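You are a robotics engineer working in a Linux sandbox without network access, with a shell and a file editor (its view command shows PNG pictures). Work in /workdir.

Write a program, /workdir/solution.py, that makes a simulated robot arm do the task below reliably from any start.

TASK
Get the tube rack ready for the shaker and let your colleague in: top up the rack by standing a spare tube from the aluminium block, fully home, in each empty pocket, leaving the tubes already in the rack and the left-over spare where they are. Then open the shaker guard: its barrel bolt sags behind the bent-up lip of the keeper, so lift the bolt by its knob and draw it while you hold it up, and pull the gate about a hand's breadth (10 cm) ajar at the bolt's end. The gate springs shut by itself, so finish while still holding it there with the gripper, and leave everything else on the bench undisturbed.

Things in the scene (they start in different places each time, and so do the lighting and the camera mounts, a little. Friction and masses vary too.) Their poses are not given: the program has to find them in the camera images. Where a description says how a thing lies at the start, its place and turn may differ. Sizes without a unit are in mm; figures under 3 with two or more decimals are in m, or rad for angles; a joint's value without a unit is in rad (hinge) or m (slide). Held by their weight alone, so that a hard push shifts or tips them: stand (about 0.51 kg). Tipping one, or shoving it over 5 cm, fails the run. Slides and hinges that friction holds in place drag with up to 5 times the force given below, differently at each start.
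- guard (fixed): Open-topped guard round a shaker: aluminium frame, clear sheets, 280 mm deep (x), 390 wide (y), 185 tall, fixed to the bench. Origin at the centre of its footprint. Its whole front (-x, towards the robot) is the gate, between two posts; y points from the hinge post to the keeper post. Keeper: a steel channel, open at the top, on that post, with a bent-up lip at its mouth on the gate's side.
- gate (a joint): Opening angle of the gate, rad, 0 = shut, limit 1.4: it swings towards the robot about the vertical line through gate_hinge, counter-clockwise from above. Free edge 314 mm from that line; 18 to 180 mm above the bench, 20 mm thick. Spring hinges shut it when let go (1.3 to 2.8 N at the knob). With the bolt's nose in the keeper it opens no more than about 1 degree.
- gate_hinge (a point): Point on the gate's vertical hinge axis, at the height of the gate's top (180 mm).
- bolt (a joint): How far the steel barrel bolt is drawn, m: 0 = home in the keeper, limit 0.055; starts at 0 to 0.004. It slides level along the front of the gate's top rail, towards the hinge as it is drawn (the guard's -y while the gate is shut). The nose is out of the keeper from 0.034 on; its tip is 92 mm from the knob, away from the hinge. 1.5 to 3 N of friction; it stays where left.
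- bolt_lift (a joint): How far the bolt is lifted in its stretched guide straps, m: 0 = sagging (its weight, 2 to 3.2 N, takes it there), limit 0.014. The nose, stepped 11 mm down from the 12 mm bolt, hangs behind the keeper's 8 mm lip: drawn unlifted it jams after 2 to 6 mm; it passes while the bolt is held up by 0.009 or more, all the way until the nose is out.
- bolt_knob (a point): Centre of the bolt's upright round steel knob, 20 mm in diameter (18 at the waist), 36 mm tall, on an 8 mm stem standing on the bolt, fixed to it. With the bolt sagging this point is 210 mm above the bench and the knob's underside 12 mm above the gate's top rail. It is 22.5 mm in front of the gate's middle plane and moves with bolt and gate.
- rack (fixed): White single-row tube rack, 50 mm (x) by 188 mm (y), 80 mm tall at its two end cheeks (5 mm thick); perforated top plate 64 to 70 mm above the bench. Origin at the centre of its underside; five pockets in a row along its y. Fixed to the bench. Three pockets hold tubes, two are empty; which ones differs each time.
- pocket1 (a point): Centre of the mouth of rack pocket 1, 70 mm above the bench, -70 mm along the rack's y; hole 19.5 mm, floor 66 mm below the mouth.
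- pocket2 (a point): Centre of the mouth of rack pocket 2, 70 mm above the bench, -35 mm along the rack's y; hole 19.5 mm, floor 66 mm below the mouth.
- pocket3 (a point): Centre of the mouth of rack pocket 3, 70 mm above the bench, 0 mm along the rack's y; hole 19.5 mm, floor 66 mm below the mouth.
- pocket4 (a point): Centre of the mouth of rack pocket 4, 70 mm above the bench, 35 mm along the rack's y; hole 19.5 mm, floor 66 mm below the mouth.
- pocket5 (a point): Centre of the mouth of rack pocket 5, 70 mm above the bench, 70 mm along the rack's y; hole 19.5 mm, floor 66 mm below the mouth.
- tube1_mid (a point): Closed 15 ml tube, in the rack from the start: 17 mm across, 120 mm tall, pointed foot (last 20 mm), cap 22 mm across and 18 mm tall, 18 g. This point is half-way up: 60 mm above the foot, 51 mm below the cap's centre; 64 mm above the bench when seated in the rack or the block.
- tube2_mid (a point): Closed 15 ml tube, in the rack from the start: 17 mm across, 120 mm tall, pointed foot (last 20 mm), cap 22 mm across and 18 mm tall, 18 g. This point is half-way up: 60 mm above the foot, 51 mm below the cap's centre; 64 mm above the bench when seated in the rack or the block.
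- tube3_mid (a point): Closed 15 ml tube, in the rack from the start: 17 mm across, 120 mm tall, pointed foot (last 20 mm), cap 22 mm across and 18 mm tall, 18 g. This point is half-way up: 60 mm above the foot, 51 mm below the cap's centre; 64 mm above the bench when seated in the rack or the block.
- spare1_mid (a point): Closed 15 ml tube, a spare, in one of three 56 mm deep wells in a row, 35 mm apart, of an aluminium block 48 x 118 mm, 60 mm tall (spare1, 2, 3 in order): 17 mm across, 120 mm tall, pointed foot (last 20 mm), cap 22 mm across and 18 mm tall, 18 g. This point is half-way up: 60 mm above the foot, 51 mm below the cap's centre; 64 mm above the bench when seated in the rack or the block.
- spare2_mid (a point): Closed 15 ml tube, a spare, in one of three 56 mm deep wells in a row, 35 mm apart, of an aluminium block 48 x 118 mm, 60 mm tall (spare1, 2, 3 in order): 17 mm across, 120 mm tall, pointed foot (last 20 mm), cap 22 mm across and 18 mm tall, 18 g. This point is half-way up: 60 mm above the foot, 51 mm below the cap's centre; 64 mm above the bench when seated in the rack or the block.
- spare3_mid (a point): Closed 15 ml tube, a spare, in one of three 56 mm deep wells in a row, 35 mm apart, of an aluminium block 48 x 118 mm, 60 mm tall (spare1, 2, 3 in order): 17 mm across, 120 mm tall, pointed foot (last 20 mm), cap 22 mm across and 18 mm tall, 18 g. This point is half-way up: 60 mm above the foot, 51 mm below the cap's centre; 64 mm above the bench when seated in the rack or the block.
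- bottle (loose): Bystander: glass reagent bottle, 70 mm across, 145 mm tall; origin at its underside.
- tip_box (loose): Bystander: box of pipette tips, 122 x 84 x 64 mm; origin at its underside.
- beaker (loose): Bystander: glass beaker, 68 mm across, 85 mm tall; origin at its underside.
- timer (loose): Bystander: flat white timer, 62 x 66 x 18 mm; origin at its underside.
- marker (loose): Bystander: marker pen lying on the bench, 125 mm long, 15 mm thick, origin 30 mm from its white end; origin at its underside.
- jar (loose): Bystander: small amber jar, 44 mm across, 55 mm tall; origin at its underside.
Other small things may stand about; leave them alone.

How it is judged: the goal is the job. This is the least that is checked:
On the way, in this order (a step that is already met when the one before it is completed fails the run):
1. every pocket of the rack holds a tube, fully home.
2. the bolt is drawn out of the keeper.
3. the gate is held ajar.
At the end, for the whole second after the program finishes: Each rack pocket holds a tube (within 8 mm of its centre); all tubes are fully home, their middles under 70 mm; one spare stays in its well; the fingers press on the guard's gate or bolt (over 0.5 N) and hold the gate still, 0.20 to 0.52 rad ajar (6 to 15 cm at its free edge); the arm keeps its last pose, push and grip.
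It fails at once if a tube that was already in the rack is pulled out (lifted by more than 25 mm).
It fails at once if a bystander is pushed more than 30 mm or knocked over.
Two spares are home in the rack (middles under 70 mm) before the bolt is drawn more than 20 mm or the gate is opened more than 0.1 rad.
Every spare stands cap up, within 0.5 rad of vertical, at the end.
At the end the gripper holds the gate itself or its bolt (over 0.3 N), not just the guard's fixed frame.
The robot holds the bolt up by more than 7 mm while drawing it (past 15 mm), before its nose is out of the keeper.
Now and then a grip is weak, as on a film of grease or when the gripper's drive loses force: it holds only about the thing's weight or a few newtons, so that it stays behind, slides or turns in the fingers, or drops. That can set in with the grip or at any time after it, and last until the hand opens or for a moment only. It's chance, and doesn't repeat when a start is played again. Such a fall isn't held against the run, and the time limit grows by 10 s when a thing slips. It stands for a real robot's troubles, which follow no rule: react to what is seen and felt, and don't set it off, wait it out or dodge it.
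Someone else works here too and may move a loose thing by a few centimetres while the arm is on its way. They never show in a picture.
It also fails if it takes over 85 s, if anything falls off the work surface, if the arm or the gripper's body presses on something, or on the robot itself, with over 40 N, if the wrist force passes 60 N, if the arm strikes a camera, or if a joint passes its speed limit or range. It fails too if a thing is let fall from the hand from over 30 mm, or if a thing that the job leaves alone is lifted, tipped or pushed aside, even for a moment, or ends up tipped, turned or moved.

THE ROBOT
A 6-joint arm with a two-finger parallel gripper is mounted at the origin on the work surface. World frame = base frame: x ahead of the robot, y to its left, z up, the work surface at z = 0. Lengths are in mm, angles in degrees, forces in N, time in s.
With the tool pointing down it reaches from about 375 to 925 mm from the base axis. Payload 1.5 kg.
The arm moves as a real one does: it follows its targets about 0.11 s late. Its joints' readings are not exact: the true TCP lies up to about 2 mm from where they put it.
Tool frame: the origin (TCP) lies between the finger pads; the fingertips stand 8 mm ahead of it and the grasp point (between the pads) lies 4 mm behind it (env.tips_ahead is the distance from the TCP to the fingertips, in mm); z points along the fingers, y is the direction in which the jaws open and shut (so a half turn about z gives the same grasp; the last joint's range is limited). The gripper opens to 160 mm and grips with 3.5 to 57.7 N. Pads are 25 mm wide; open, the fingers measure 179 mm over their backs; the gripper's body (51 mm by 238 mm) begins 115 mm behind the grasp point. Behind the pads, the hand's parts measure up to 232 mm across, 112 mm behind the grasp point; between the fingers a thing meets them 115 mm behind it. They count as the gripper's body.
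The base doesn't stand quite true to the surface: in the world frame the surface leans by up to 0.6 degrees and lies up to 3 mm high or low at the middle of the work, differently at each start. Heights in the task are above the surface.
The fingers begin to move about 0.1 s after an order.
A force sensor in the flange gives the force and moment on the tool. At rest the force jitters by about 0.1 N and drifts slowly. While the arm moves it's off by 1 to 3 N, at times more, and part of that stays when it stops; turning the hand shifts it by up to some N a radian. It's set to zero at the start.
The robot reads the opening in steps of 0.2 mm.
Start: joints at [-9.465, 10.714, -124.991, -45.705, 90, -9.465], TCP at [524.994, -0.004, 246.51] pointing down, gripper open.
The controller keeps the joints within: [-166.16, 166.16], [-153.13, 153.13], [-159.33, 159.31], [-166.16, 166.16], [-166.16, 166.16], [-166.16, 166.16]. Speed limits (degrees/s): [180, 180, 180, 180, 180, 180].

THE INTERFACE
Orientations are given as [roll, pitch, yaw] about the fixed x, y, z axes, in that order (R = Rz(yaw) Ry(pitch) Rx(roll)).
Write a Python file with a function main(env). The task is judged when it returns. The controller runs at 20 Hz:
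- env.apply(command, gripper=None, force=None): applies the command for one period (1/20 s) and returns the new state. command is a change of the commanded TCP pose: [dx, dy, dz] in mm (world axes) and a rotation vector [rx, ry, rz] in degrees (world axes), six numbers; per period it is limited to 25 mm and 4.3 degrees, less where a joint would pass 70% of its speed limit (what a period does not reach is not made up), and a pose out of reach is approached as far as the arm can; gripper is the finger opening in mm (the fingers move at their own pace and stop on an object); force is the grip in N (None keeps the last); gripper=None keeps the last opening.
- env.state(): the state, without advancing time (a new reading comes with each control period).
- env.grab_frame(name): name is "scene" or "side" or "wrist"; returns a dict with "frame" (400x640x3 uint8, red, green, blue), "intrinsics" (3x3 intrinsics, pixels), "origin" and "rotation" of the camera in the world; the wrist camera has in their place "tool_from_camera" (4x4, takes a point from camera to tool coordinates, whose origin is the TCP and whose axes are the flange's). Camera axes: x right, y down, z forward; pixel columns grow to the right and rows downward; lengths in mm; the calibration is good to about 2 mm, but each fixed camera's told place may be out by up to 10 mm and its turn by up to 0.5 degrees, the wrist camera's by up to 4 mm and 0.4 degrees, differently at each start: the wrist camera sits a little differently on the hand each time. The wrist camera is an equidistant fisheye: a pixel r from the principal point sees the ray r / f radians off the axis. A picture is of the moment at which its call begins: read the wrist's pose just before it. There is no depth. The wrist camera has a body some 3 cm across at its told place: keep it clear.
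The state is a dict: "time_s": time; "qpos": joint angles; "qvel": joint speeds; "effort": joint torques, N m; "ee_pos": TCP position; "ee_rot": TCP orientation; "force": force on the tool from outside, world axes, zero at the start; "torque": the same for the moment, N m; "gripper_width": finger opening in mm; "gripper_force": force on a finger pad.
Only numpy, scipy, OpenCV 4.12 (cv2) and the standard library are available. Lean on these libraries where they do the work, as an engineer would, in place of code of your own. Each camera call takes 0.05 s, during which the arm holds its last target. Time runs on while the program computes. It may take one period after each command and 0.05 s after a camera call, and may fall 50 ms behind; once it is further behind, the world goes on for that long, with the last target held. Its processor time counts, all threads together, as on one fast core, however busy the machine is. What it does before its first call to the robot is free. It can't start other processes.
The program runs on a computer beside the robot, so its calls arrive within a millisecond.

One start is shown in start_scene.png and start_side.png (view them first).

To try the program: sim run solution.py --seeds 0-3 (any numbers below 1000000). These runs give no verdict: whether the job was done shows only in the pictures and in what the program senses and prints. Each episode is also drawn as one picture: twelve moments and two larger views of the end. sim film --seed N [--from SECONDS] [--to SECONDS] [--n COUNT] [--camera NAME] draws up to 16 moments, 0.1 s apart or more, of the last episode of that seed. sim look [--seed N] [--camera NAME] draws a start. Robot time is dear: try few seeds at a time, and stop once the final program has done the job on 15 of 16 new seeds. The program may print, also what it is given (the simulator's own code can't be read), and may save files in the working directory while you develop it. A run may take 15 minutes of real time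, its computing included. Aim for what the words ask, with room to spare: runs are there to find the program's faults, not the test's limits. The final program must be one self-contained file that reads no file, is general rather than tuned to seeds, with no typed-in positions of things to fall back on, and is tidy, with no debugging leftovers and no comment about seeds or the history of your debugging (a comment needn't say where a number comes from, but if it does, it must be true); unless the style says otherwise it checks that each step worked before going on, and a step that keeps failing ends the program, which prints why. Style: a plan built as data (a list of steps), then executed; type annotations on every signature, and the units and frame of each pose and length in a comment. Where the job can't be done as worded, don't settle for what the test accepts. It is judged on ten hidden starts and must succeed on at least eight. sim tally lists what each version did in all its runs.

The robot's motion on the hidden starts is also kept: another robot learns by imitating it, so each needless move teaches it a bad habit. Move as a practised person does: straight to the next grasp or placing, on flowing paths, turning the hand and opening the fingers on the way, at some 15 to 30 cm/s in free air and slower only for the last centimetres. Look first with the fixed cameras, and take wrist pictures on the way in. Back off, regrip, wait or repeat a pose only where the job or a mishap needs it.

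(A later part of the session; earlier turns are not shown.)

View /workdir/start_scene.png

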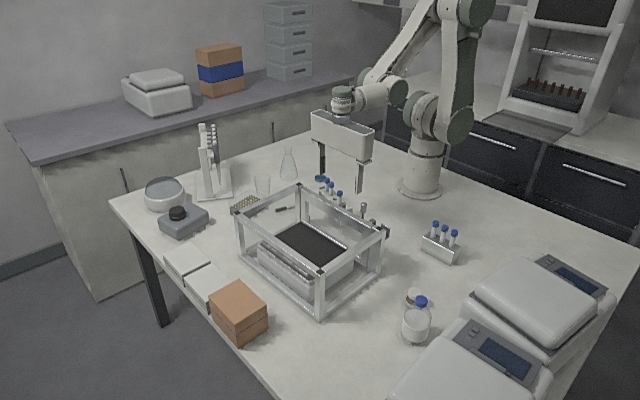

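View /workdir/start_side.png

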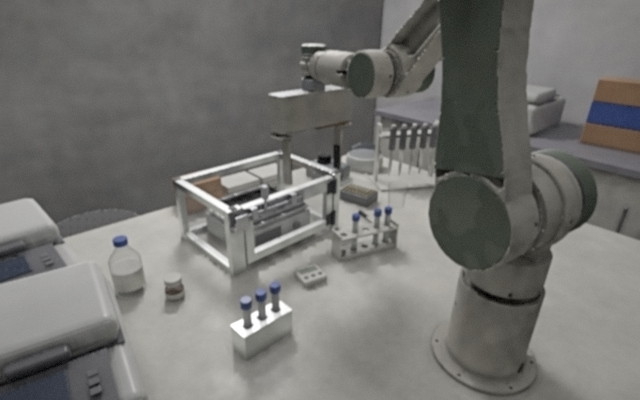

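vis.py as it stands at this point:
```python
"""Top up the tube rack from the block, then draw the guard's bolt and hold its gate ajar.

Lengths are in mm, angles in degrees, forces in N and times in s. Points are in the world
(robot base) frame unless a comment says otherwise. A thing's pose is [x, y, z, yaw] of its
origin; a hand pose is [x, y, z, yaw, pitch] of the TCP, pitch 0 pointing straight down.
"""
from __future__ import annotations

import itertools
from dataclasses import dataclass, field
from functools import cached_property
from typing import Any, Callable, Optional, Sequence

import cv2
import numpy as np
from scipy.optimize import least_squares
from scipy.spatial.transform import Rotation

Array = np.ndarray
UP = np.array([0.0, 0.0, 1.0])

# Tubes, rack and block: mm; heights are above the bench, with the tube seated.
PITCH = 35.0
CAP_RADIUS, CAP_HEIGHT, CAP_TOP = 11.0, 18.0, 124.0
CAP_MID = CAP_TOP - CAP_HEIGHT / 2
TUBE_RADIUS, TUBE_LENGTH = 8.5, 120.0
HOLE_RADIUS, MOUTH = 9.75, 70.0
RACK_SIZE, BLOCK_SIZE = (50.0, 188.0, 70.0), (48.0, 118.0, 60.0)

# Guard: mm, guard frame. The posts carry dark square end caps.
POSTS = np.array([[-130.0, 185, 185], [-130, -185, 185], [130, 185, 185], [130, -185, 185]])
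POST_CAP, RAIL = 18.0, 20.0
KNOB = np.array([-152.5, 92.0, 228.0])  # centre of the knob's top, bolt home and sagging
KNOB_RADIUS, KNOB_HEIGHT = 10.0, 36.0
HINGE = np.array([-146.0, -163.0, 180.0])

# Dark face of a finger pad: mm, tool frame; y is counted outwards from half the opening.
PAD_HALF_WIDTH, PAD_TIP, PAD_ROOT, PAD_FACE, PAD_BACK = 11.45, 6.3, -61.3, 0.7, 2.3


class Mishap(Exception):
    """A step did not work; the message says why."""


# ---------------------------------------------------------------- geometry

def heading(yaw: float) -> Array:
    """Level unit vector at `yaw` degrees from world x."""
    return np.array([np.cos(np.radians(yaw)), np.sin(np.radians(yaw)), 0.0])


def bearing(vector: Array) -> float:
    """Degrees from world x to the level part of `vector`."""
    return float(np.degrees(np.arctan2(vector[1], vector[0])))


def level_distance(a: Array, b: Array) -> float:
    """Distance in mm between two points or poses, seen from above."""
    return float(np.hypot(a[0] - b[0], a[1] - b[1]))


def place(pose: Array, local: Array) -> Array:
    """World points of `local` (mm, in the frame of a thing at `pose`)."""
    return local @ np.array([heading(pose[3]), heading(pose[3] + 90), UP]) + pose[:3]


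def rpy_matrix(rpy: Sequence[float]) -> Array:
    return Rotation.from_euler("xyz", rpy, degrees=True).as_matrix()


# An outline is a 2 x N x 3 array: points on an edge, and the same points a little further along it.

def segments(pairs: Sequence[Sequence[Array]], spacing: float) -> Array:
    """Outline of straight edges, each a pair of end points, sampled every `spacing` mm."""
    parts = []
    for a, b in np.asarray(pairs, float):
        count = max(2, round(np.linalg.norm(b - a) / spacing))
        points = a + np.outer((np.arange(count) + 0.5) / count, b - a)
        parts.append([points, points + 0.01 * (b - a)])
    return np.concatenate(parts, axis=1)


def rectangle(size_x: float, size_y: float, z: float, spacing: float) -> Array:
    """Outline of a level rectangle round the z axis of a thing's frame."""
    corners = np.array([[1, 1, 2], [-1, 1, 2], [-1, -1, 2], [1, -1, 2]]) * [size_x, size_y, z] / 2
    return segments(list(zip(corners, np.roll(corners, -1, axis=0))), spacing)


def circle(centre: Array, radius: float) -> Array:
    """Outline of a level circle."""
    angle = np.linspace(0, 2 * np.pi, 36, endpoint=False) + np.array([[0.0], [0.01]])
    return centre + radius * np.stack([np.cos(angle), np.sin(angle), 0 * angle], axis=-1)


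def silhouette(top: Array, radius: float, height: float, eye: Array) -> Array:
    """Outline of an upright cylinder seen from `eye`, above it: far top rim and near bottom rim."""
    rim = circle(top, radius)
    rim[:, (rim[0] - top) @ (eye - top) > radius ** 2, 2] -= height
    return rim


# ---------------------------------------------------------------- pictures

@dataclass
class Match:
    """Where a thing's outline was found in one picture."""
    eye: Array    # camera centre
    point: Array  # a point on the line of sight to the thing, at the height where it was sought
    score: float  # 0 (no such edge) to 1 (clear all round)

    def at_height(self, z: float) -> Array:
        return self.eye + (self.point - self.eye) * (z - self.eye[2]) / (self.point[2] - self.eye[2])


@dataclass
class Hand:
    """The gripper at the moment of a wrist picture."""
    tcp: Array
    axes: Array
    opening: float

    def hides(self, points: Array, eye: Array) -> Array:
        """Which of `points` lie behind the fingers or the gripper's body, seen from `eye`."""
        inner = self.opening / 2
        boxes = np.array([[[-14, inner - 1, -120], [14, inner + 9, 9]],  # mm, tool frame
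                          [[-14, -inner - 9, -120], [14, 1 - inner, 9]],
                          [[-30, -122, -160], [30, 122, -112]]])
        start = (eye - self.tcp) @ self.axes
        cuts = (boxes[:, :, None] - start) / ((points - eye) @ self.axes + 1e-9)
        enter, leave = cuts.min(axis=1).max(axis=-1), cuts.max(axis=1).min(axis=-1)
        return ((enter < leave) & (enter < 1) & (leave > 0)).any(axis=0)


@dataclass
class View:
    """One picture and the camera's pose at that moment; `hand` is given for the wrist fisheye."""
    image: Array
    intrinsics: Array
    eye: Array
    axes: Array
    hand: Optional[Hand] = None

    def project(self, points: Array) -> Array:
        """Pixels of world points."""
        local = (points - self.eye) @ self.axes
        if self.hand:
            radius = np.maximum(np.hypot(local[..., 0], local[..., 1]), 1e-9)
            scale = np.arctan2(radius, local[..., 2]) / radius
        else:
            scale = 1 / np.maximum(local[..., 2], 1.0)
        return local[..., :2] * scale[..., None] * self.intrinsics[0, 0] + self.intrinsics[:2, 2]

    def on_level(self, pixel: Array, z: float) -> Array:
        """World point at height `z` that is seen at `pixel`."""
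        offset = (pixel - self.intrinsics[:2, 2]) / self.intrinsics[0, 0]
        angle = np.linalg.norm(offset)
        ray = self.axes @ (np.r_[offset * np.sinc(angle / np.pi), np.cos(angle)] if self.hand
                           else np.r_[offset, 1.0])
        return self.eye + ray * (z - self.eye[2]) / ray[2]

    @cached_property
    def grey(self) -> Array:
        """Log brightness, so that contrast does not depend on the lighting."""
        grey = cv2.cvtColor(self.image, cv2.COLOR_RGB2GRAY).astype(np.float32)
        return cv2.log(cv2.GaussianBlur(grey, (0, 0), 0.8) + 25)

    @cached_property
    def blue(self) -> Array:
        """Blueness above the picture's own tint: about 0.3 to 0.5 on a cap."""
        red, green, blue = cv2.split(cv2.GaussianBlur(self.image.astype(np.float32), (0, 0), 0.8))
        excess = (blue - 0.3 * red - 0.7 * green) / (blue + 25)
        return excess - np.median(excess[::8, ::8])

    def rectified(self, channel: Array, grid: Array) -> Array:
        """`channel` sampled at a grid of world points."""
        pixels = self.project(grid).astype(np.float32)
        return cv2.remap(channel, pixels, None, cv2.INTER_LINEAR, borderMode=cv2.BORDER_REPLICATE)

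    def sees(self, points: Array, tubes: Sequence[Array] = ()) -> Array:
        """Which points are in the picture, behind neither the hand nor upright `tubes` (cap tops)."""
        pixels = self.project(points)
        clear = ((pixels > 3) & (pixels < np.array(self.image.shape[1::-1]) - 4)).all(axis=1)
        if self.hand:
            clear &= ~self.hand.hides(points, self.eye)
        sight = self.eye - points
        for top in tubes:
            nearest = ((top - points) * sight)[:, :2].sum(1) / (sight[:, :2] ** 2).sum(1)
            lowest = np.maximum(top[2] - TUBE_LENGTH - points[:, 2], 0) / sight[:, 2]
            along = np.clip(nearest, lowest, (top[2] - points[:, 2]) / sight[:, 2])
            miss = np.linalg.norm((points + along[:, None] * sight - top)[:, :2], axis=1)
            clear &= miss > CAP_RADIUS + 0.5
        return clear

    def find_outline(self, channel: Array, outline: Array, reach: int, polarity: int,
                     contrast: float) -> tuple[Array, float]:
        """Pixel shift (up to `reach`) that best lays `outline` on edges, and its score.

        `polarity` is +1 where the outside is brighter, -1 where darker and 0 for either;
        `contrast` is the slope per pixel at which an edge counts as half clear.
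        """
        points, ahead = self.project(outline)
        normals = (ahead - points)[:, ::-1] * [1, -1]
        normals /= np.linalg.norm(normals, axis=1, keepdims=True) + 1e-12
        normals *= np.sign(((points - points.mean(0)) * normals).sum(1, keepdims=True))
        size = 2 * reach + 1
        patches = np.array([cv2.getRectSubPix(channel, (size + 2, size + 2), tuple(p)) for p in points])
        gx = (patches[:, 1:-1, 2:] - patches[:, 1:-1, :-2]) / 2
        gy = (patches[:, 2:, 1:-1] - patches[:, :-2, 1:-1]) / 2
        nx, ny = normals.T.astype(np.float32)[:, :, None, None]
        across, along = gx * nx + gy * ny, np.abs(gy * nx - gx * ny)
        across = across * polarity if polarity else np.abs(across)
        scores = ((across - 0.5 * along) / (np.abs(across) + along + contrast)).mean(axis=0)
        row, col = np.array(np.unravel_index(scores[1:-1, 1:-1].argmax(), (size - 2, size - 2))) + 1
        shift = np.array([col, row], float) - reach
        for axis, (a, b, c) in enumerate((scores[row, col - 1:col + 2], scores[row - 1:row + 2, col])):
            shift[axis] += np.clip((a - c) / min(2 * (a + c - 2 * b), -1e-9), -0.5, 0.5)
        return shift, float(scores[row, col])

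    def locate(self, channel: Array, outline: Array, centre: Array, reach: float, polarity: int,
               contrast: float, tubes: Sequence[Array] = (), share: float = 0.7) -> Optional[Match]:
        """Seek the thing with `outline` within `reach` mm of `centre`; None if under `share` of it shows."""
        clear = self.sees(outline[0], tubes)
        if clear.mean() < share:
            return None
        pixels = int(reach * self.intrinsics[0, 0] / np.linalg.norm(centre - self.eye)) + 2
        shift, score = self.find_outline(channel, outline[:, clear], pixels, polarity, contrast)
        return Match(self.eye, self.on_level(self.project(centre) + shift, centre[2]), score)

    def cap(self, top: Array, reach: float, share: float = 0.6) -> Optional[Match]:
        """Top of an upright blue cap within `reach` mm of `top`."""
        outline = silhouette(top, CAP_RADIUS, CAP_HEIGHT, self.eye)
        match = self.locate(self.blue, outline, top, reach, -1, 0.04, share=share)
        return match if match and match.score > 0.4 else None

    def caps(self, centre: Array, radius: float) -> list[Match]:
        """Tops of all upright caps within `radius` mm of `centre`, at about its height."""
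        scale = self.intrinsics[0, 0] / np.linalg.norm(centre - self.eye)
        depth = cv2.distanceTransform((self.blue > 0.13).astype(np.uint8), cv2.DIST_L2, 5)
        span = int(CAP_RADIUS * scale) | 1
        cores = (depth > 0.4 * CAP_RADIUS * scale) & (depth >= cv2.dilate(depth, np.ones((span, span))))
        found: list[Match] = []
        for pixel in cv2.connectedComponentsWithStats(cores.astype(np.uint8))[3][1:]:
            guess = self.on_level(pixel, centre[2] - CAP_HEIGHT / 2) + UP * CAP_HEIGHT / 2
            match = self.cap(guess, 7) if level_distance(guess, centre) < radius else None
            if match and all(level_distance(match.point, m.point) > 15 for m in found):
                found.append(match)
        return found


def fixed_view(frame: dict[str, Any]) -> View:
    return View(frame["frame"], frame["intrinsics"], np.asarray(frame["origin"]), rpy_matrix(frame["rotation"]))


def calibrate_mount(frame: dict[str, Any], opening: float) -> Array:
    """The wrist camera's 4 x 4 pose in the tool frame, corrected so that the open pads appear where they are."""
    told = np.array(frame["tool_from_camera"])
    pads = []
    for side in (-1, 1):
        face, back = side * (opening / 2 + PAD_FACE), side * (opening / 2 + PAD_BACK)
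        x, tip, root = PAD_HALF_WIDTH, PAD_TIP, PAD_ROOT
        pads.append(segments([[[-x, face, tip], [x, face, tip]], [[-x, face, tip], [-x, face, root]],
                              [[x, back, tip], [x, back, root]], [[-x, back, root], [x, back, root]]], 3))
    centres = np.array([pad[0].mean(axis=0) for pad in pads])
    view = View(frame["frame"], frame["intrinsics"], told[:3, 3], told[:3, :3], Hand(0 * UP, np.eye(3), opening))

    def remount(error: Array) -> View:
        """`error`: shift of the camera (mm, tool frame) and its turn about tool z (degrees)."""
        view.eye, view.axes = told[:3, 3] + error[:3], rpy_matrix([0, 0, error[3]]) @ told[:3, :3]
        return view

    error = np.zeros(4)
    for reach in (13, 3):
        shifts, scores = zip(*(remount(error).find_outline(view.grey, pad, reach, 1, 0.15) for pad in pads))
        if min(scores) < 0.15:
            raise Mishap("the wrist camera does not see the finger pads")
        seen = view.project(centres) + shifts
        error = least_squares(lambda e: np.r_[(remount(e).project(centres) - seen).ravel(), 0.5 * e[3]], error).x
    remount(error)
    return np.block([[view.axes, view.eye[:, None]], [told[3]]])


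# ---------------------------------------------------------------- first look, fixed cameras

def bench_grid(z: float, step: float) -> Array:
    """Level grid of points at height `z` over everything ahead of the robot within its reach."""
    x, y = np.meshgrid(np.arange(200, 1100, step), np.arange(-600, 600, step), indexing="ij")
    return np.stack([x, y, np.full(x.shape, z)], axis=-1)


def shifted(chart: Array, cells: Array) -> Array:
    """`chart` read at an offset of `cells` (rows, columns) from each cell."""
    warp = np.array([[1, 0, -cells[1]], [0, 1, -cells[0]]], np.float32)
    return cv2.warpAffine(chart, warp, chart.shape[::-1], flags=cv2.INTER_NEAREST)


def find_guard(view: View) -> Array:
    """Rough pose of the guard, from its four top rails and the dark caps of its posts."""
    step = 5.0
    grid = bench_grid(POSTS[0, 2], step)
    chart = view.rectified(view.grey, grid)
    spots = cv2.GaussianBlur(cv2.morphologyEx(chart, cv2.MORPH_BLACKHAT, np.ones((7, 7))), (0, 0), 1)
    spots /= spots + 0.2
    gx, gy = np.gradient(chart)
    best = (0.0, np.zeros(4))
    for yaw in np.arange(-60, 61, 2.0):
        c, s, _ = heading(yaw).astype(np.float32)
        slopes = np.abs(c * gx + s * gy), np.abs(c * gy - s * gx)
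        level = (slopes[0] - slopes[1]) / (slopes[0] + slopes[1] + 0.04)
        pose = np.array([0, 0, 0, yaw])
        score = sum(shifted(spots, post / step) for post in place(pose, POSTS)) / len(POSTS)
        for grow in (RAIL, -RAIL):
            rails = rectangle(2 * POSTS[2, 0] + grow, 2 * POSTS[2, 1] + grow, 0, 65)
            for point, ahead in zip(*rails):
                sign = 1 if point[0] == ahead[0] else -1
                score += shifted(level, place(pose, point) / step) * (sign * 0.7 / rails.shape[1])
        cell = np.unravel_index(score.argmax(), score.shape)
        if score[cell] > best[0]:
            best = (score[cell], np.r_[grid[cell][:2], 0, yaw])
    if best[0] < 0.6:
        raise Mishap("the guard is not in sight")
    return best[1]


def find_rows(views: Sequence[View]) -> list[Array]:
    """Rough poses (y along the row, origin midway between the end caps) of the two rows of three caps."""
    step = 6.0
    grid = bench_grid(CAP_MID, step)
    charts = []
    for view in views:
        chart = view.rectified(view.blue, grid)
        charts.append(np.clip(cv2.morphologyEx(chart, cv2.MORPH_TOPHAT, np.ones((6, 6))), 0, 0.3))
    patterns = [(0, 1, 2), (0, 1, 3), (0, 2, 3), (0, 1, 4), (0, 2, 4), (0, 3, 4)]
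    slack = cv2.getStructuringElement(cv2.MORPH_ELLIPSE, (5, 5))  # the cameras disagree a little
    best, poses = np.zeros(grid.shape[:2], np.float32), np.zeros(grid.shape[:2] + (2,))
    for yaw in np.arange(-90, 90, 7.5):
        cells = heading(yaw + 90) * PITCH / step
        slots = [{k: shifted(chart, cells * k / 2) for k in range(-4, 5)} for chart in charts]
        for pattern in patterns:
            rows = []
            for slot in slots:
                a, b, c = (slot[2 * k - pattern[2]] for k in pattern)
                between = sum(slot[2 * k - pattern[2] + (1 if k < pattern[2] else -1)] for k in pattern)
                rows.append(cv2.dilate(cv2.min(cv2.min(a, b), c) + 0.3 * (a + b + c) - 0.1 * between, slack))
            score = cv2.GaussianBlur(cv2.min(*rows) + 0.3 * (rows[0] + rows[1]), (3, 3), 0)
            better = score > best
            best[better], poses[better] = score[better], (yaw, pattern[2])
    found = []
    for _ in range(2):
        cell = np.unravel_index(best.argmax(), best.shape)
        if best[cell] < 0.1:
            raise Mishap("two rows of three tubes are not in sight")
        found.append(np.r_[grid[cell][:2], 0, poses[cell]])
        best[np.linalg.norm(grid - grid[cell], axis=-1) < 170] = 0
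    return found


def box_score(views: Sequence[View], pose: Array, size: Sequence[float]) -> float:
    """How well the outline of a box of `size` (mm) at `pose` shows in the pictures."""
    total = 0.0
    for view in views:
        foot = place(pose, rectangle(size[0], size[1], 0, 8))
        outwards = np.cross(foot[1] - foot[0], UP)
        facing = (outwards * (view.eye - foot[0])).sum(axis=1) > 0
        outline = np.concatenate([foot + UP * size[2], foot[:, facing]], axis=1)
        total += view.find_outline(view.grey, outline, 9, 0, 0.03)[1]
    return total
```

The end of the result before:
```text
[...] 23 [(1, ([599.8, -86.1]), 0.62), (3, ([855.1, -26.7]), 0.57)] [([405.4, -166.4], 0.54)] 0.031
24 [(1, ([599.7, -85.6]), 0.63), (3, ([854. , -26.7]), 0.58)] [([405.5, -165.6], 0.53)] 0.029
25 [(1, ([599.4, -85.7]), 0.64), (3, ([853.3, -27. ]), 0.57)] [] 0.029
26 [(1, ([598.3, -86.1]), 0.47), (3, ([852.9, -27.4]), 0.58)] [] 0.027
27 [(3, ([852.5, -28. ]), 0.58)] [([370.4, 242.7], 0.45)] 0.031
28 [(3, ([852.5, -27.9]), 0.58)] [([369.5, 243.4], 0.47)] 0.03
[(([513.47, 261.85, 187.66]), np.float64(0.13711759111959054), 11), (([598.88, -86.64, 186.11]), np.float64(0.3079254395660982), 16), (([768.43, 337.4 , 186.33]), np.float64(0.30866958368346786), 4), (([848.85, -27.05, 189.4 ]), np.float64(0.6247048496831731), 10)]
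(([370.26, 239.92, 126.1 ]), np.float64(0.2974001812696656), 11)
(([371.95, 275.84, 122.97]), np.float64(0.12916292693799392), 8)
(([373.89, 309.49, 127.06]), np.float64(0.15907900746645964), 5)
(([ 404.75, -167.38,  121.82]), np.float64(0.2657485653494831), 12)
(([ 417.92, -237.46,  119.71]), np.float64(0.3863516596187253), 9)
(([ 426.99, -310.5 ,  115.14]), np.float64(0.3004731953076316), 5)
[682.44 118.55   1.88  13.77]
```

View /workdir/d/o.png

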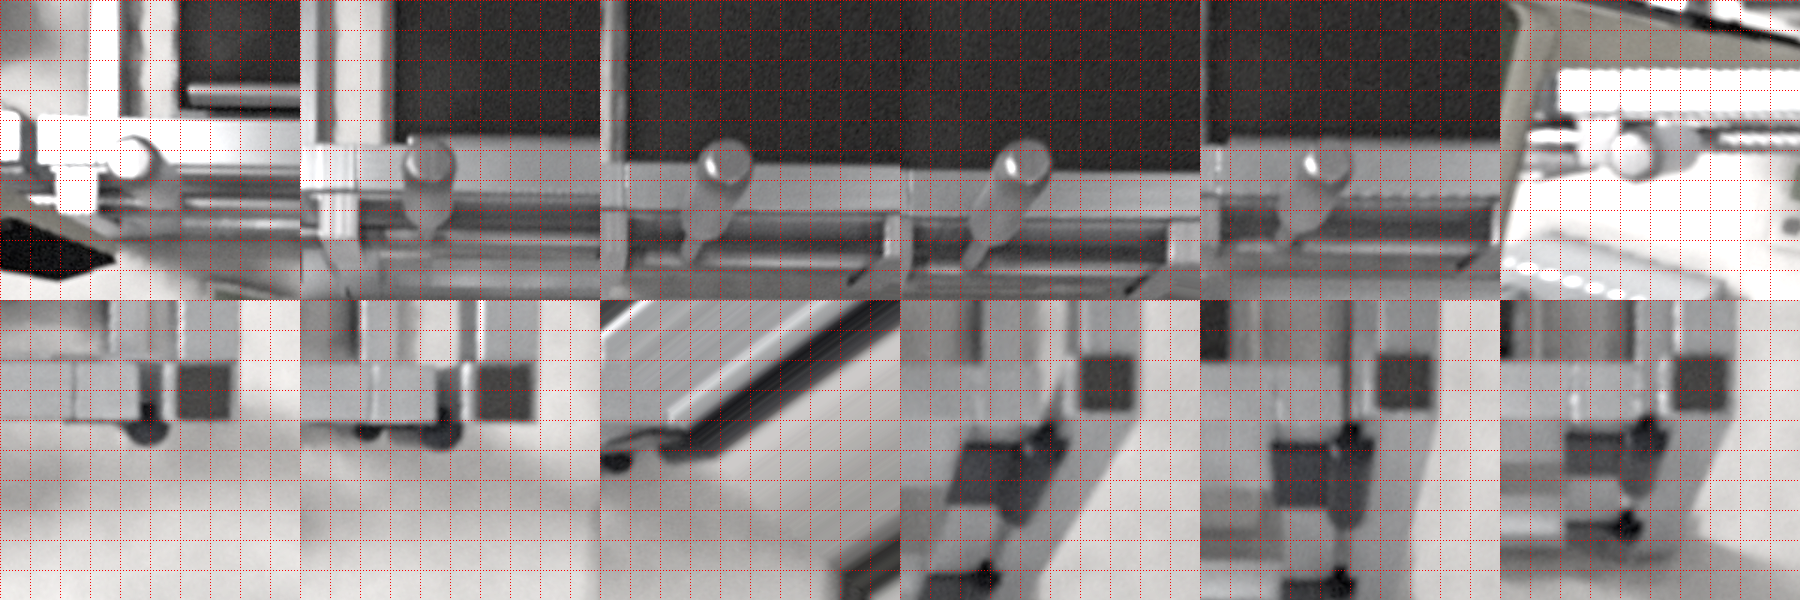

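```bash
cd /workdir; python3 - <<'E'
s=open('vis.py').read()
s=s.replace("[[-130.0, 185, 185], [-130, -185, 185], [130, 185, 185], [130, -185, 185]]","[[-130.0, 180, 186], [-130, -180, 186], [130, 180, 186], [130, -180, 186]]")
s=s.replace("[-152.5, 92.0, 228.0]","[-152.5, 102.0, 228.0]").replace("[-146.0, -163.0, 180.0]","[-143.0, -162.0, 180.0]")
s=s.replace("""        red, green, blue = cv2.split(cv2.GaussianBlur(self.image.astype(np.float32), (0, 0), 0.8))
        excess = (blue - 0.3 * red - 0.7 * green) / (blue + 25)
""","""        red, green, blue = cv2.split(self.image)
        other = cv2.addWeighted(red, 0.3, green, 0.7, 25, dtype=cv2.CV_32F)
        excess = cv2.GaussianBlur(1 - other / cv2.add(blue, 25.0, dtype=cv2.CV_32F), (5, 5), 0.9)
""")
s=s.replace("reach, -1, 0.04, share=share)\n        return match if match and match.score > 0.4","reach, -1, 0.025, share=share)\n        return match if match and match.score > 0.42")
s=s.replace("""

class Mishap""","""
# Motion and grip.
START = np.array([525.0, 0.0, 246.5, 0.0, 0.0])  # hand pose that the controller starts with
PERIOD = 0.05
SPEED, ACCELERATION, TURN_RATE = 300.0, 1100.0, 68.0  # peaks: mm/s, mm/s^2, degrees/s
LAG = 0.11
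CLEAR_OPENING = 50.0
TUBE_GRIP, KNOB_GRIP = 20.0, 35.0
CAP_GRASP = 9.0     # the TCP goes this far below the top of a cap
KNOB_GRASP = 19.0   # and this far below the top of the knob
BOLT_LIFT, BOLT_DRAW, BOLT_FREE = 12.5, 46.0, 38.0
GATE_ANGLE = 19.0   # 10 cm at the free edge


class Mishap""")
open('vis.py','w').write(s)
E
cat > ctl.py <<'E'


def tell_block_from_rack(views: Sequence[View], rows: Sequence[Array]) -> tuple[Array, Array]:
    """Of two rows of caps, the one that stands in the block and the one that stands in the rack."""
    def blockiness(row: Array) -> float:
        spare = 4 - row[4]  # pockets beyond the end caps
        centres = [place(row, np.array([0, k * PITCH, 0])) for k in np.arange(spare + 1) - spare / 2]
        as_rack = max(box_score(views, np.r_[centre, row[3]], RACK_SIZE) for centre in centres)
        return box_score(views, row, BLOCK_SIZE) - as_rack - 0.2 * (row[4] > 2)

    rack, block = sorted(rows, key=blockiness)
    return block[:4], rack[:4]


# ---------------------------------------------------------------- tracking, wrist camera

@dataclass
class Fixture:
    """A thing fixed to the bench, whose pose is fitted to all sightings of its landmarks."""
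    pose: Array
    sightings: list[tuple[Array, Match, float]] = field(default_factory=list)

    def note(self, local: Array, match: Match, play: float) -> None:
        """Record a sighting of the landmark at `local` (own frame), which may be `play` mm out of place."""
        spread = np.hypot(play, 0.7 * (np.linalg.norm(match.point - match.eye) / 300) ** 3)
        self.sightings.append((local, match, spread))

    def refit(self) -> None:
        local, matches, spread = zip(*self.sightings[-90:])
        local, spread = np.array(local), np.array(spread)[:, None]
        eyes = np.array([m.eye for m in matches])
        rays = np.array([m.point for m in matches]) - eyes
        start = self.pose

        def misses(pose: Array) -> Array:
            points = place(pose, local)
            seen = eyes + rays * (points[:, 2:] - eyes[:, 2:]) / rays[:, 2:]
            return np.r_[((seen - points)[:, :2] / spread).ravel(), pose[2] / 1.5, (pose[3] - start[3]) / 5]

        self.pose = least_squares(misses, start, loss="soft_l1", max_nfev=15, xtol=1e-5).x


class Guard(Fixture):
    def watch(self, view: View) -> None:
        """Refine the pose from the caps of the two front posts."""
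        before = len(self.sightings)
        for post in POSTS[:2]:
            outline = place(self.pose, rectangle(POST_CAP, POST_CAP, 0, 2.5) + post)
            reach = 6 if self.agreeing(post) >= 3 else 28
            match = view.locate(view.grey, outline, place(self.pose, post), reach, 1, 0.06, share=0.9)
            if match and match.score > 0.42:
                self.note(post, match, 0.5)
        if len(self.sightings) > before:
            self.refit()

    def agreeing(self, post: Array) -> int:
        """Number of sightings that put `post` where the pose does."""
        point = place(self.pose, post)
        return sum(level_distance(match.at_height(point[2]), point) < 4
                   for local, match, _ in self.sightings if local[1] == post[1])

    def knob(self, drawn: float) -> Array:
        """Top of the sagging knob with the gate shut and the bolt drawn by `drawn` mm."""
        return place(self.pose, KNOB - [0, drawn, 0])

    def bolt_position(self, view: View) -> Optional[float]:
        """How far the bolt is drawn (mm) with the gate shut, from where its knob is seen."""
        best = (0.2, None)
        for drawn in np.arange(0.0, 57.0, 4.0):
            top = self.knob(drawn)
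            match = view.locate(view.grey, knob_outline(top, view.eye), top, 2, 0, 0.03, share=0.6)
            if match and match.score > best[0]:
                best = (match.score, drawn - (match.point - top) @ heading(self.pose[3] + 90))
        return best[1]


def knob_outline(top: Array, eye: Array) -> Array:
    """Outline of the knob: its silhouette and the edge of its chamfered top."""
    return np.concatenate([silhouette(top - 2 * UP, KNOB_RADIUS, KNOB_HEIGHT - 4, eye),
                           circle(top, KNOB_RADIUS - 2)], axis=1)


@dataclass
class Rack(Fixture):
    """The rack; pockets are numbered -2 to 2 along its y once it has been recognised."""
    tubes: list[int] = field(default_factory=list)   # pockets that were full at the start
    filled: list[int] = field(default_factory=list)  # pockets filled since
    glimpses: list[tuple[View, list[Match]]] = field(default_factory=list)

    def empty(self) -> list[int]:
        return [k for k in range(-2, 3) if k not in self.tubes + self.filled]

    def point(self, pocket: int, height: float) -> Array:
        return place(self.pose, np.array([0, pocket * PITCH, height]))

    def hole(self, view: View, pocket: int, tubes: Sequence[Array]) -> Optional[Match]:
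        mouth = self.point(pocket, MOUTH)
        return view.locate(view.grey, circle(mouth, HOLE_RADIUS), mouth, 3, 0, 0.02, tubes, 0.6)

    def watch(self, view: View, held: Sequence[Array] = ()) -> None:
        """Refine the pose from the caps and the empty holes; `held` lists the cap top in the hand."""
        if not self.tubes:
            caps = [m for m in view.caps(self.pose[:3] * [1, 1, 0] + UP * CAP_TOP, 125)]
            if caps:
                self.glimpses.append((view, caps))
                self.recognise()
            return
        before = len(self.sightings)
        tops = [self.point(k, CAP_TOP) for k in self.tubes + self.filled]
        for pocket, top in zip(self.tubes, tops):
            match = view.cap(top, 5, share=0.9) if view.sees(top[None], held)[0] else None
            if match:
                self.note(np.array([0, pocket * PITCH, CAP_TOP]), match, 2.0)
        for pocket in self.empty():
            match = self.hole(view, pocket, tops + list(held))
            if match and match.score > 0.3:
                self.note(np.array([0, pocket * PITCH, MOUTH]), match, 0.3)
        if len(self.sightings) > before:
            self.refit()

    def recognise(self) -> None:
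        """Find three caps on the pockets' pitch, then the two holes that complete the row of five."""
        clusters: list[list[Match]] = []
        for match in itertools.chain.from_iterable(caps for _, caps in self.glimpses):
            near = [c for c in clusters if level_distance(c[-1].point, match.point) < 12]
            near[0].append(match) if near else clusters.append([match])
        best = (5.0, None)
        for trio in itertools.permutations(clusters, 3):
            a, b, c = (np.median([m.point for m in cluster], axis=0) for cluster in trio)
            middle, last = round(level_distance(a, b) / PITCH), round(level_distance(a, c) / PITCH)
            if 0 < middle < last <= 4:
                error = max(level_distance(b, a + (c - a) * middle / last),
                            abs(level_distance(a, c) - last * PITCH))
                if error < best[0]:
                    best = (error, (trio, (0, middle, last), np.r_[a[:2], 0, bearing(c - a) - 90]))
        if best[1] is None:
            return
        trio, slots, pose = best[1]
        row = Rack(pose)
        for cluster, slot in zip(trio, slots):
            for match in cluster:
                row.note(np.array([0, slot * PITCH, CAP_TOP]), match, 2.0)
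        row.refit()
        tops = [row.point(k, CAP_TOP) for k in slots]
        evidence = {}
        for slot in set(range(slots[2] - 4, 5)) - set(slots):
            matches = [row.hole(view, slot, tops) for view, _ in self.glimpses[-4:]]
            scores = sorted(m.score for m in matches if m)[-2:]
            evidence[slot] = np.mean(scores) - 0.22 if scores else 0.0
        windows = sorted((sum(evidence.get(centre + k, 0) for k in range(-2, 3)), centre)
                         for centre in range(slots[2] - 2, 3))
        DBG('recognise', slots, evidence, windows)
        if len(windows) > 1 and windows[-1][0] - windows[-2][0] < 0.15:
            return
        centre = windows[-1][1]
        self.pose = np.r_[row.point(centre, 0), row.pose[3]]
        self.sightings = [(local - [0, centre * PITCH, 0], m, spread) for local, m, spread in row.sightings]
        self.tubes, self.glimpses = [k - centre for k in slots], []


@dataclass
class Block:
    """The loose block, known by the cap top of the next spare and the yaw of its row."""
    spare: Array
    yaw: float          # from the other spares towards the next one
    seen_at: float = -np.inf

    def watch(self, view: View, now: float) -> None:
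        """Take the cap at the camera's end of the row, wherever the block stands now."""
        along = heading(self.yaw)
        tops = sorted((m.point for m in view.caps(self.spare - along * PITCH / 2, 105)), key=lambda p: -p @ along)
        if not tops or not view.sees(np.array([tops[0] + along * PITCH]))[0]:
            return
        gap = level_distance(tops[0], tops[-1])
        if len(tops) > 1 and abs(gap - PITCH * round(gap / PITCH)) < 5 and (tops[0] - tops[-1]) @ along > 0.7 * gap:
            self.yaw += (bearing(tops[0] - tops[-1]) - self.yaw + 180) % 360 - 180
        self.spare, self.seen_at = tops[0], now


# ---------------------------------------------------------------- the arm

def hand_axes(pose: Array) -> Array:
    """Tool axes in the world at a hand pose."""
    return rpy_matrix([180, pose[4], pose[3]])


class Arm:
    """Moves the hand along overlapping smooth strokes, so that corners and corrections blend."""

    def __init__(self, env: Any) -> None:
        self.env, self.state = env, env.state()
        self.sent, self.goal = START.copy(), START.copy()
        self.strokes: list[tuple[float, float, Array]] = []  # start time, duration, change of hand pose
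        self.clock = 0.0
        self.opening: Optional[float] = None
        self.grip: Optional[float] = None
        self.mount = calibrate_mount(env.grab_frame("wrist"), self.width)

    @property
    def tcp(self) -> Array:
        return np.asarray(self.state["ee_pos"])

    @property
    def force(self) -> Array:
        return np.asarray(self.state["force"])

    @property
    def width(self) -> float:
        return self.state["gripper_width"]

    @property
    def end(self) -> float:
        """When the last stroke ends."""
        return max([start + duration for start, duration, _ in self.strokes] + [self.clock])

    def duration(self, change: Array, speed: float = SPEED) -> float:
        length = np.linalg.norm(change[:3])
        return np.pi / 2 * max(length / speed, np.sqrt(2 * length / ACCELERATION),
                               np.linalg.norm(change[3:]) / TURN_RATE, 0.12)

    def stroke(self, change: Array, start: Optional[float] = None, speed: float = SPEED,
               until: float = 0.0) -> float:
        """Add a stroke that begins at `start` (default now) and lasts at least `until`; returns its end."""
        change = np.pad(change, (0, 5 - len(change)))
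        start = self.clock if start is None else max(start, self.clock)
        duration = max(self.duration(change, speed), until - start)
        self.strokes.append((start, duration, change))
        self.goal = self.goal + change
        return start + duration

    def steer(self, target: Array, until: float = 0.0) -> None:
        """Bend the motion under way so that it ends at the hand pose `target`."""
        if np.abs(target - self.goal).max() > 0.15:
            self.stroke(target - self.goal, until=until)

    def halt(self) -> None:
        self.strokes, self.goal = [], self.sent.copy()

    def nudge(self, shift: Array) -> None:
        """Shift the whole remaining path at once by `shift` mm."""
        self.goal[:3] += shift

    def tick(self, lead: float = 0.0) -> None:
        """Send one period of the motion, `lead` s ahead of time."""
        self.clock += PERIOD
        self.strokes = [s for s in self.strokes if s[0] + s[1] > self.clock]
        wanted = self.goal.copy()
        for start, duration, change in self.strokes:
            wanted -= change * (1 + np.cos(np.pi * np.clip((self.clock + lead - start) / duration, 0, 1))) / 2
        step = wanted - self.sent
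        wrist_turn = abs(step[3] - bearing(wanted) + bearing(self.sent))
        step /= max(1.0, np.linalg.norm(step[:3]) / 23, np.linalg.norm(step[3:]) / 4.2, wrist_turn / 5.8)
        turn = Rotation.from_matrix(hand_axes(self.sent + step) @ hand_axes(self.sent).T)
        self.sent = self.sent + step
        self.state = self.env.apply(np.r_[step[:3], turn.as_rotvec(degrees=True)], self.opening, self.grip)

    def look(self) -> View:
        """Take a wrist picture."""
        self.state = self.env.state()
        frame = self.env.grab_frame("wrist")
        self.clock += PERIOD
        axes = rpy_matrix(self.state["ee_rot"])
        return View(frame["frame"], frame["intrinsics"], self.tcp + axes @ self.mount[:3, 3],
                    axes @ self.mount[:3, :3], Hand(self.tcp, axes, self.width))

    def run(self, done: Callable[[], bool], see: Optional[Callable[[View], None]] = None,
            feel: Optional[Callable[[], None]] = None, every: int = 4) -> None:
        """Move on until `done`, passing a picture to `see` after `every` periods and calling `feel` after each."""
        for count in itertools.count(1):
            if done():
                return
            picture = see is not None and count % every == 0
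            self.tick(PERIOD / 2 if picture else 0.0)
            if feel:
                feel()
            if picture:
                see(self.look())

    def past(self, time: float) -> Callable[[], bool]:
        return lambda: self.clock >= time - 1e-6

    def arrived(self, tolerance: float = 1.0) -> Callable[[], bool]:
        """True once the strokes are over and the TCP has caught up, or has had ample time to."""
        deadline = [np.inf]

        def done() -> bool:
            deadline[0] = np.inf if self.strokes else min(deadline[0], self.clock + 0.4)
            return not self.strokes and (np.linalg.norm(self.tcp - self.goal[:3]) < tolerance
                                         or self.clock >= deadline[0])
        return done

    def close(self, grip: float, feel: Optional[Callable[[], None]] = None) -> None:
        """Shut the fingers until they stop."""
        self.opening, self.grip = 0.0, grip
        widths = []
        for _ in range(30):
            self.tick()
            if feel:
                feel()
            widths.append(self.width)
            if len(widths) > 4 and widths[-2] - widths[-1] < 0.3:
                return

    def release(self) -> None:
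        """Open the fingers far enough to move off."""
        held, self.opening = self.width, CLEAR_OPENING
        deadline = self.clock + 1.0
        self.run(lambda: self.width > min(held + 8, CLEAR_OPENING - 2) or self.clock > deadline)

    def jaw_yaw(self, yaw: float, at: Array) -> float:
        """`yaw` or a half turn of it: the one nearest the hand's that keeps the last joint in range at `at`."""
        options = [y for y in yaw + 180 * np.arange(-2, 3) if abs(bearing(at) - 10 - y) < 160]
        return min(options, key=lambda y: abs(y - self.goal[3]))


# ---------------------------------------------------------------- the job

class Job:
    """What is known about the bench, and the steps of the job."""

    def __init__(self, env: Any) -> None:
        self.arm = Arm(env)
        views = [fixed_view(env.grab_frame(name)) for name in ("scene", "side")]
        self.guard = Guard(find_guard(views[0]))
        block, rack = tell_block_from_rack(views, find_rows(views))
        self.rack = Rack(rack)
        # The camera's side of the hand faces the rack, so that it sees the pockets on the way there.
        yaw = min(block[3] + 90, block[3] - 90, key=lambda y: heading(y) @ (block - rack)[:3])
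        self.block = Block(block[:3] + heading(yaw) * PITCH + UP * CAP_TOP, yaw)
        self.held = np.zeros(3)  # top of the held cap, tool frame
        self.drawn = 2.0         # how far the bolt is drawn
        DBG('survey', self.guard.pose, block, rack)

    # ---- tubes

    def fetch_spare(self) -> None:
        """Go to the next spare and grip its cap."""
        arm, block = self.arm, self.block

        def pose(height: float) -> Array:
            return np.r_[block.spare + UP * height, block.yaw, 0]

        def see_on_the_way(view: View) -> None:
            if level_distance(arm.tcp, block.spare) < 110:
                block.watch(view, arm.clock)
                arm.steer(pose(arm.goal[2] - block.spare[2]), until=min(arrival, arm.clock + 0.6))
            else:
                self.guard.watch(view)
                self.rack.watch(view)

        def see_from_above(view: View) -> None:
            if arm.tcp[2] > block.spare[2] + 25:
                block.watch(view, arm.clock)
            elif match := view.cap(block.spare, 8):
                block.spare, block.seen_at = match.point, arm.clock
            target = pose(arm.goal[2] - block.spare[2])
            DBG('above', arm.tcp, target - arm.goal, block.seen_at)
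            if level_distance(target, arm.goal) > 8:
                arm.halt()
                raise Mishap("the block has moved")
            arm.steer(np.r_[target[:3], arm.goal[3:]])

        arm.opening, block.seen_at = CLEAR_OPENING, -np.inf
        hover = pose(60)
        cruise = max(arm.goal[2], hover[2] + 25 * (level_distance(arm.tcp, hover) > 100))
        lift_end = arm.stroke(UP * (cruise - arm.goal[2]))
        arm.run(lambda: arm.sent[2] > block.spare[2] + 28)
        arrival = arm.stroke((hover - arm.goal) * [1, 1, 0, 1, 1])
        arm.stroke(hover - arm.goal, start=max(arrival - 1.0, lift_end), until=arrival + 0.2)
        arm.run(arm.past(arrival - 0.9), see_on_the_way)
        arm.run(lambda: arm.clock > arrival + 2 or (arm.clock - block.seen_at < 0.3 and
                np.linalg.norm((arm.sent - arm.goal)[[0, 1, 3]]) < 8), see_on_the_way, every=3)
        if arm.clock - block.seen_at > 0.5:
            self.find_block_again()
            raise Mishap("the spares are not where they were")
        arm.stroke(pose(-CAP_GRASP) - arm.goal, speed=130)
        arm.run(arm.past(arm.end - 0.1), see_from_above, every=3)
        arm.run(arm.arrived())
        arm.close(TUBE_GRIP)
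        view = arm.look()
        match = view.cap(block.spare, 5, share=0.3)
        DBG('grip', arm.width, arm.tcp, block.spare, match and (match.point, match.score))
        if abs(arm.width - 2 * CAP_RADIUS) > 2.5:
            arm.release()
            raise Mishap(f"the fingers closed to {arm.width:.0f} mm, not on a cap")
        self.held = (block.spare - arm.tcp) @ view.hand.axes * [1, 0, 1]

    def find_block_again(self) -> None:
        pass

    def held_top(self, hand: Hand) -> Array:
        return hand.tcp + hand.axes @ self.held

    def check_held(self) -> None:
        if self.arm.width < TUBE_RADIUS * 2 - 3:
            self.arm.halt()
            raise Mishap("the tube slipped out of the fingers")

    def stand_in_pocket(self) -> None:
        """Carry the held tube to the next empty pocket and lower it until it is home."""
        arm, rack = self.arm, self.rack
        carry = CAP_TOP + 16  # height of the tube's foot

        def pocket() -> int:
            return min(rack.empty(), key=lambda k: level_distance(rack.point(k, 0), self.block.spare))

        def pose(foot: float) -> Array:
            point = rack.point(pocket(), foot) if rack.tubes else rack.pose[:3] + UP * foot
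            turn = np.array([0, 0, 0, arm.jaw_yaw(rack.pose[3] + 90, point), 0])
            return turn + np.r_[point + UP * TUBE_LENGTH - hand_axes(turn) @ self.held, 0, 0]

        def see(view: View) -> None:
            top = self.held_top(view.hand)
            match = view.cap(top, 8, share=0.3)
            if level_distance(arm.tcp, rack.pose) < 260:
                rack.watch(view, [top])
            else:
                self.guard.watch(view)
            DBG('carry', arm.tcp, match and ((match.point - top) @ view.hand.axes, match.score), rack.pose)
            arm.steer(pose(foot), until=min(arrival, arm.clock + 0.6))

        foot = carry
        arm.stroke(UP * (pose(foot)[2] - arm.goal[2]), speed=250)
        arm.run(lambda: arm.sent[2] > pose(BLOCK_SIZE[2] + 15)[2], feel=self.check_held)
        arrival = arm.stroke(pose(foot) - arm.goal)
        arm.run(lambda: arm.clock > arrival + 2 or (rack.tubes and level_distance(arm.sent, arm.goal) < 10),
                see, self.check_held)
        if not rack.tubes:
            raise Mishap("cannot tell which pockets are empty")
        foot = MOUTH + 4
        descent = arm.stroke(pose(foot) - arm.goal, speed=150)
        arm.run(arm.past(descent - 0.25), see, self.check_held, every=3)
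        self.push_home(pose(CAP_TOP - TUBE_LENGTH))
        rack.filled.append(pocket())
        arm.release()
        self.block.spare = self.block.spare - heading(self.block.yaw) * PITCH

    def push_home(self, seated: Array) -> None:
        """Lower the tube into the pocket, giving way sideways, until it meets the floor near the hand pose `seated`."""
        arm = self.arm
        forces = [arm.force]
        end = arm.stroke(UP * (seated[2] + 4 - arm.goal[2]), speed=85)
        arm.stroke(UP * -11, start=end - 0.25, speed=22)
        while arm.strokes:
            arm.tick()
            self.check_held()
            if arm.tcp[2] > seated[2] + MOUTH - 4:
                forces.append(arm.force)
                continue
            push = arm.force - np.mean(forces[-4:], axis=0)
            DBG('push', arm.tcp - seated[:3], arm.sent[:3] - arm.tcp, push)
            side = push * [1, 1, 0]
            arm.nudge(np.clip(0.08 * side * max(0, 1 - 1.5 / np.linalg.norm(side)), -0.6, 0.6))
            if push[2] > (4 if arm.tcp[2] < seated[2] + 7 else 10):
                arm.halt()
                arm.nudge(UP * (arm.tcp[2] - arm.sent[2]))
                break
        if arm.tcp[2] > seated[2] + 7:
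            arm.stroke(UP * (seated[2] + MOUTH + 15 - arm.goal[2]), speed=120)
            arm.run(arm.arrived(3))
            raise Mishap("the tube caught on its way into the pocket")

    # ---- guard

    def grip_knob(self) -> None:
        """Go to the bolt's knob and grip it with the jaws across the gate."""
        arm, guard = self.arm, self.guard
        if min(guard.agreeing(post) for post in POSTS[:2]) < 2:
            DBG('guard unsure')

        def pose(height: float) -> Array:
            top = guard.knob(self.drawn)
            return np.r_[top + UP * height, arm.jaw_yaw(guard.pose[3] + 90, top), 0]

        def see(view: View) -> None:
            guard.watch(view)
            arm.steer(pose(height), until=min(arrival, arm.clock + 0.6))
            DBG('knob', arm.tcp, guard.pose, guard.bolt_position(view) if level_distance(arm.tcp, arm.goal) < 60 else None)

        height = 35.0
        lift_end = arm.stroke(UP * (pose(height)[2] - arm.goal[2]))
        arm.run(lambda: arm.sent[2] > CAP_TOP + 45)
        arrival = arm.stroke(pose(height) - arm.goal, until=lift_end + 0.6)
        arm.run(lambda: level_distance(arm.sent, arm.goal) < 7, see)
        height = -KNOB_GRASP
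        arm.stroke(pose(height) - arm.goal, speed=110)
        arm.run(arm.arrived(), see)
        self.rest = arm.force
        across = heading(guard.pose[3])

        def centre() -> None:
            push = (arm.force - self.rest) @ across
            DBG('close', arm.width, arm.force - self.rest)
            arm.nudge(across * np.clip(0.06 * (push - np.clip(push, -2, 2)), -0.8, 0.8))

        arm.close(KNOB_GRIP, centre)
        if abs(arm.width - 2 * KNOB_RADIUS) > 3:
            arm.release()
            raise Mishap(f"the fingers closed to {arm.width:.0f} mm, not on the knob")

    def draw_bolt(self) -> None:
        arm, guard = self.arm, self.guard
        along, across = heading(guard.pose[3] - 90), heading(guard.pose[3])

        def feel() -> None:
            push = arm.force - self.rest
            DBG('bolt', arm.tcp, arm.width, np.array([push @ along, push @ across, push[2]]))
            side = push @ across
            arm.nudge(across * np.clip(0.04 * (side - np.clip(side, -3, 3)), -0.5, 0.5))
            if np.linalg.norm(push) > 28:
                arm.halt()
                raise Mishap("the bolt jammed")

        arm.look()
        end = arm.stroke(UP * BOLT_LIFT, speed=45)
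        arm.run(arm.past(end), feel=feel)
        arm.look()
        end = arm.stroke(along * (BOLT_DRAW - self.drawn), speed=70)
        arm.run(arm.past(end), feel=feel)
        arm.look()
        self.drawn = BOLT_DRAW

    def pull_gate(self) -> None:
        arm, guard = self.arm, self.guard
        hinge = place(guard.pose, HINGE)
        spoke = (arm.goal[:3] - hinge) * [1, 1, 0]
        radius, yaw = np.linalg.norm(spoke), bearing(spoke)
        start = arm.goal.copy()
        count = 28
        for k in range(1, count + 1):
            angle = GATE_ANGLE * (1 - np.cos(np.pi * k / count)) / 2
            arm.goal = start + np.r_[radius * heading(yaw + angle) - spoke, angle, 0]
            arm.tick()
            DBG('pull', arm.tcp, arm.width, arm.force - self.rest)
        arm.run(arm.arrived())
        arm.look()


def main(env: Any) -> None:
    job = Job(env)
    for step in (job.fetch_spare, job.stand_in_pocket, job.fetch_spare, job.stand_in_pocket,
                 job.grip_knob, job.draw_bolt, job.pull_gate):
        DBG(step.__name__)
        step()
E
cat > harness.py <<'E'

import pickle as _pk, time as _time, traceback as _tb
_main = main
_L = []
_E = [None]
def DBG(*a):
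    with np.printoptions(precision=2, suppress=True, linewidth=200, legacy='1.25'):
        _L.append('%.2f ' % _E[0].t + ' '.join('%.2f' % x if isinstance(x, float) else str(x) for x in a).replace('array', ''))
class _Env:
    def __init__(s, env): s.env = env; s.log = []; s.fr = []; s.tips_ahead = env.tips_ahead; s.t = 0; s.last = None
    def state(s): s.last = s.env.state(); return s.last
    def apply(s, c, gripper=None, force=None):
        r = s.env.apply(c, gripper, force); s.log.append((np.array(c), gripper, r)); s.t = r['time_s']; return r
    def grab_frame(s, n):
        f = s.env.grab_frame(n); s.fr.append((n, s.last, f)); return f
def main(env):
    e = _E[0] = _Env(env)
    try: _main(e)
    except Exception: print(_tb.format_exc())
    tag = '%d_%d' % (e.fr[1][2]['origin'][0] * 10, e.fr[1][2]['origin'][1] * 10)
    print('tag', tag, 't', e.t)
    _pk.dump((e.log, e.fr), open('d/run_%s.pkl' % tag, 'wb')); open('d/run_%s.txt' % tag, 'w').write('\n'.join(_L))
E
cat vis.py ctl.py harness.py > dev.py; sim run dev.py --seeds 0
```

```text
seed 0: ran (26.69 s, 0.34 s of it while the program computed)
  peaks (forces smoothed over 0.04 s; joint_speed as a share of its limit): {'wrist_N': 10.21, 'joint_speed': 0.63}
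  printed:
    tag 13543_7633 t 25.2917
seed 0 drawn, picture: /workdir/pics/film_14_0.png
1 run
```

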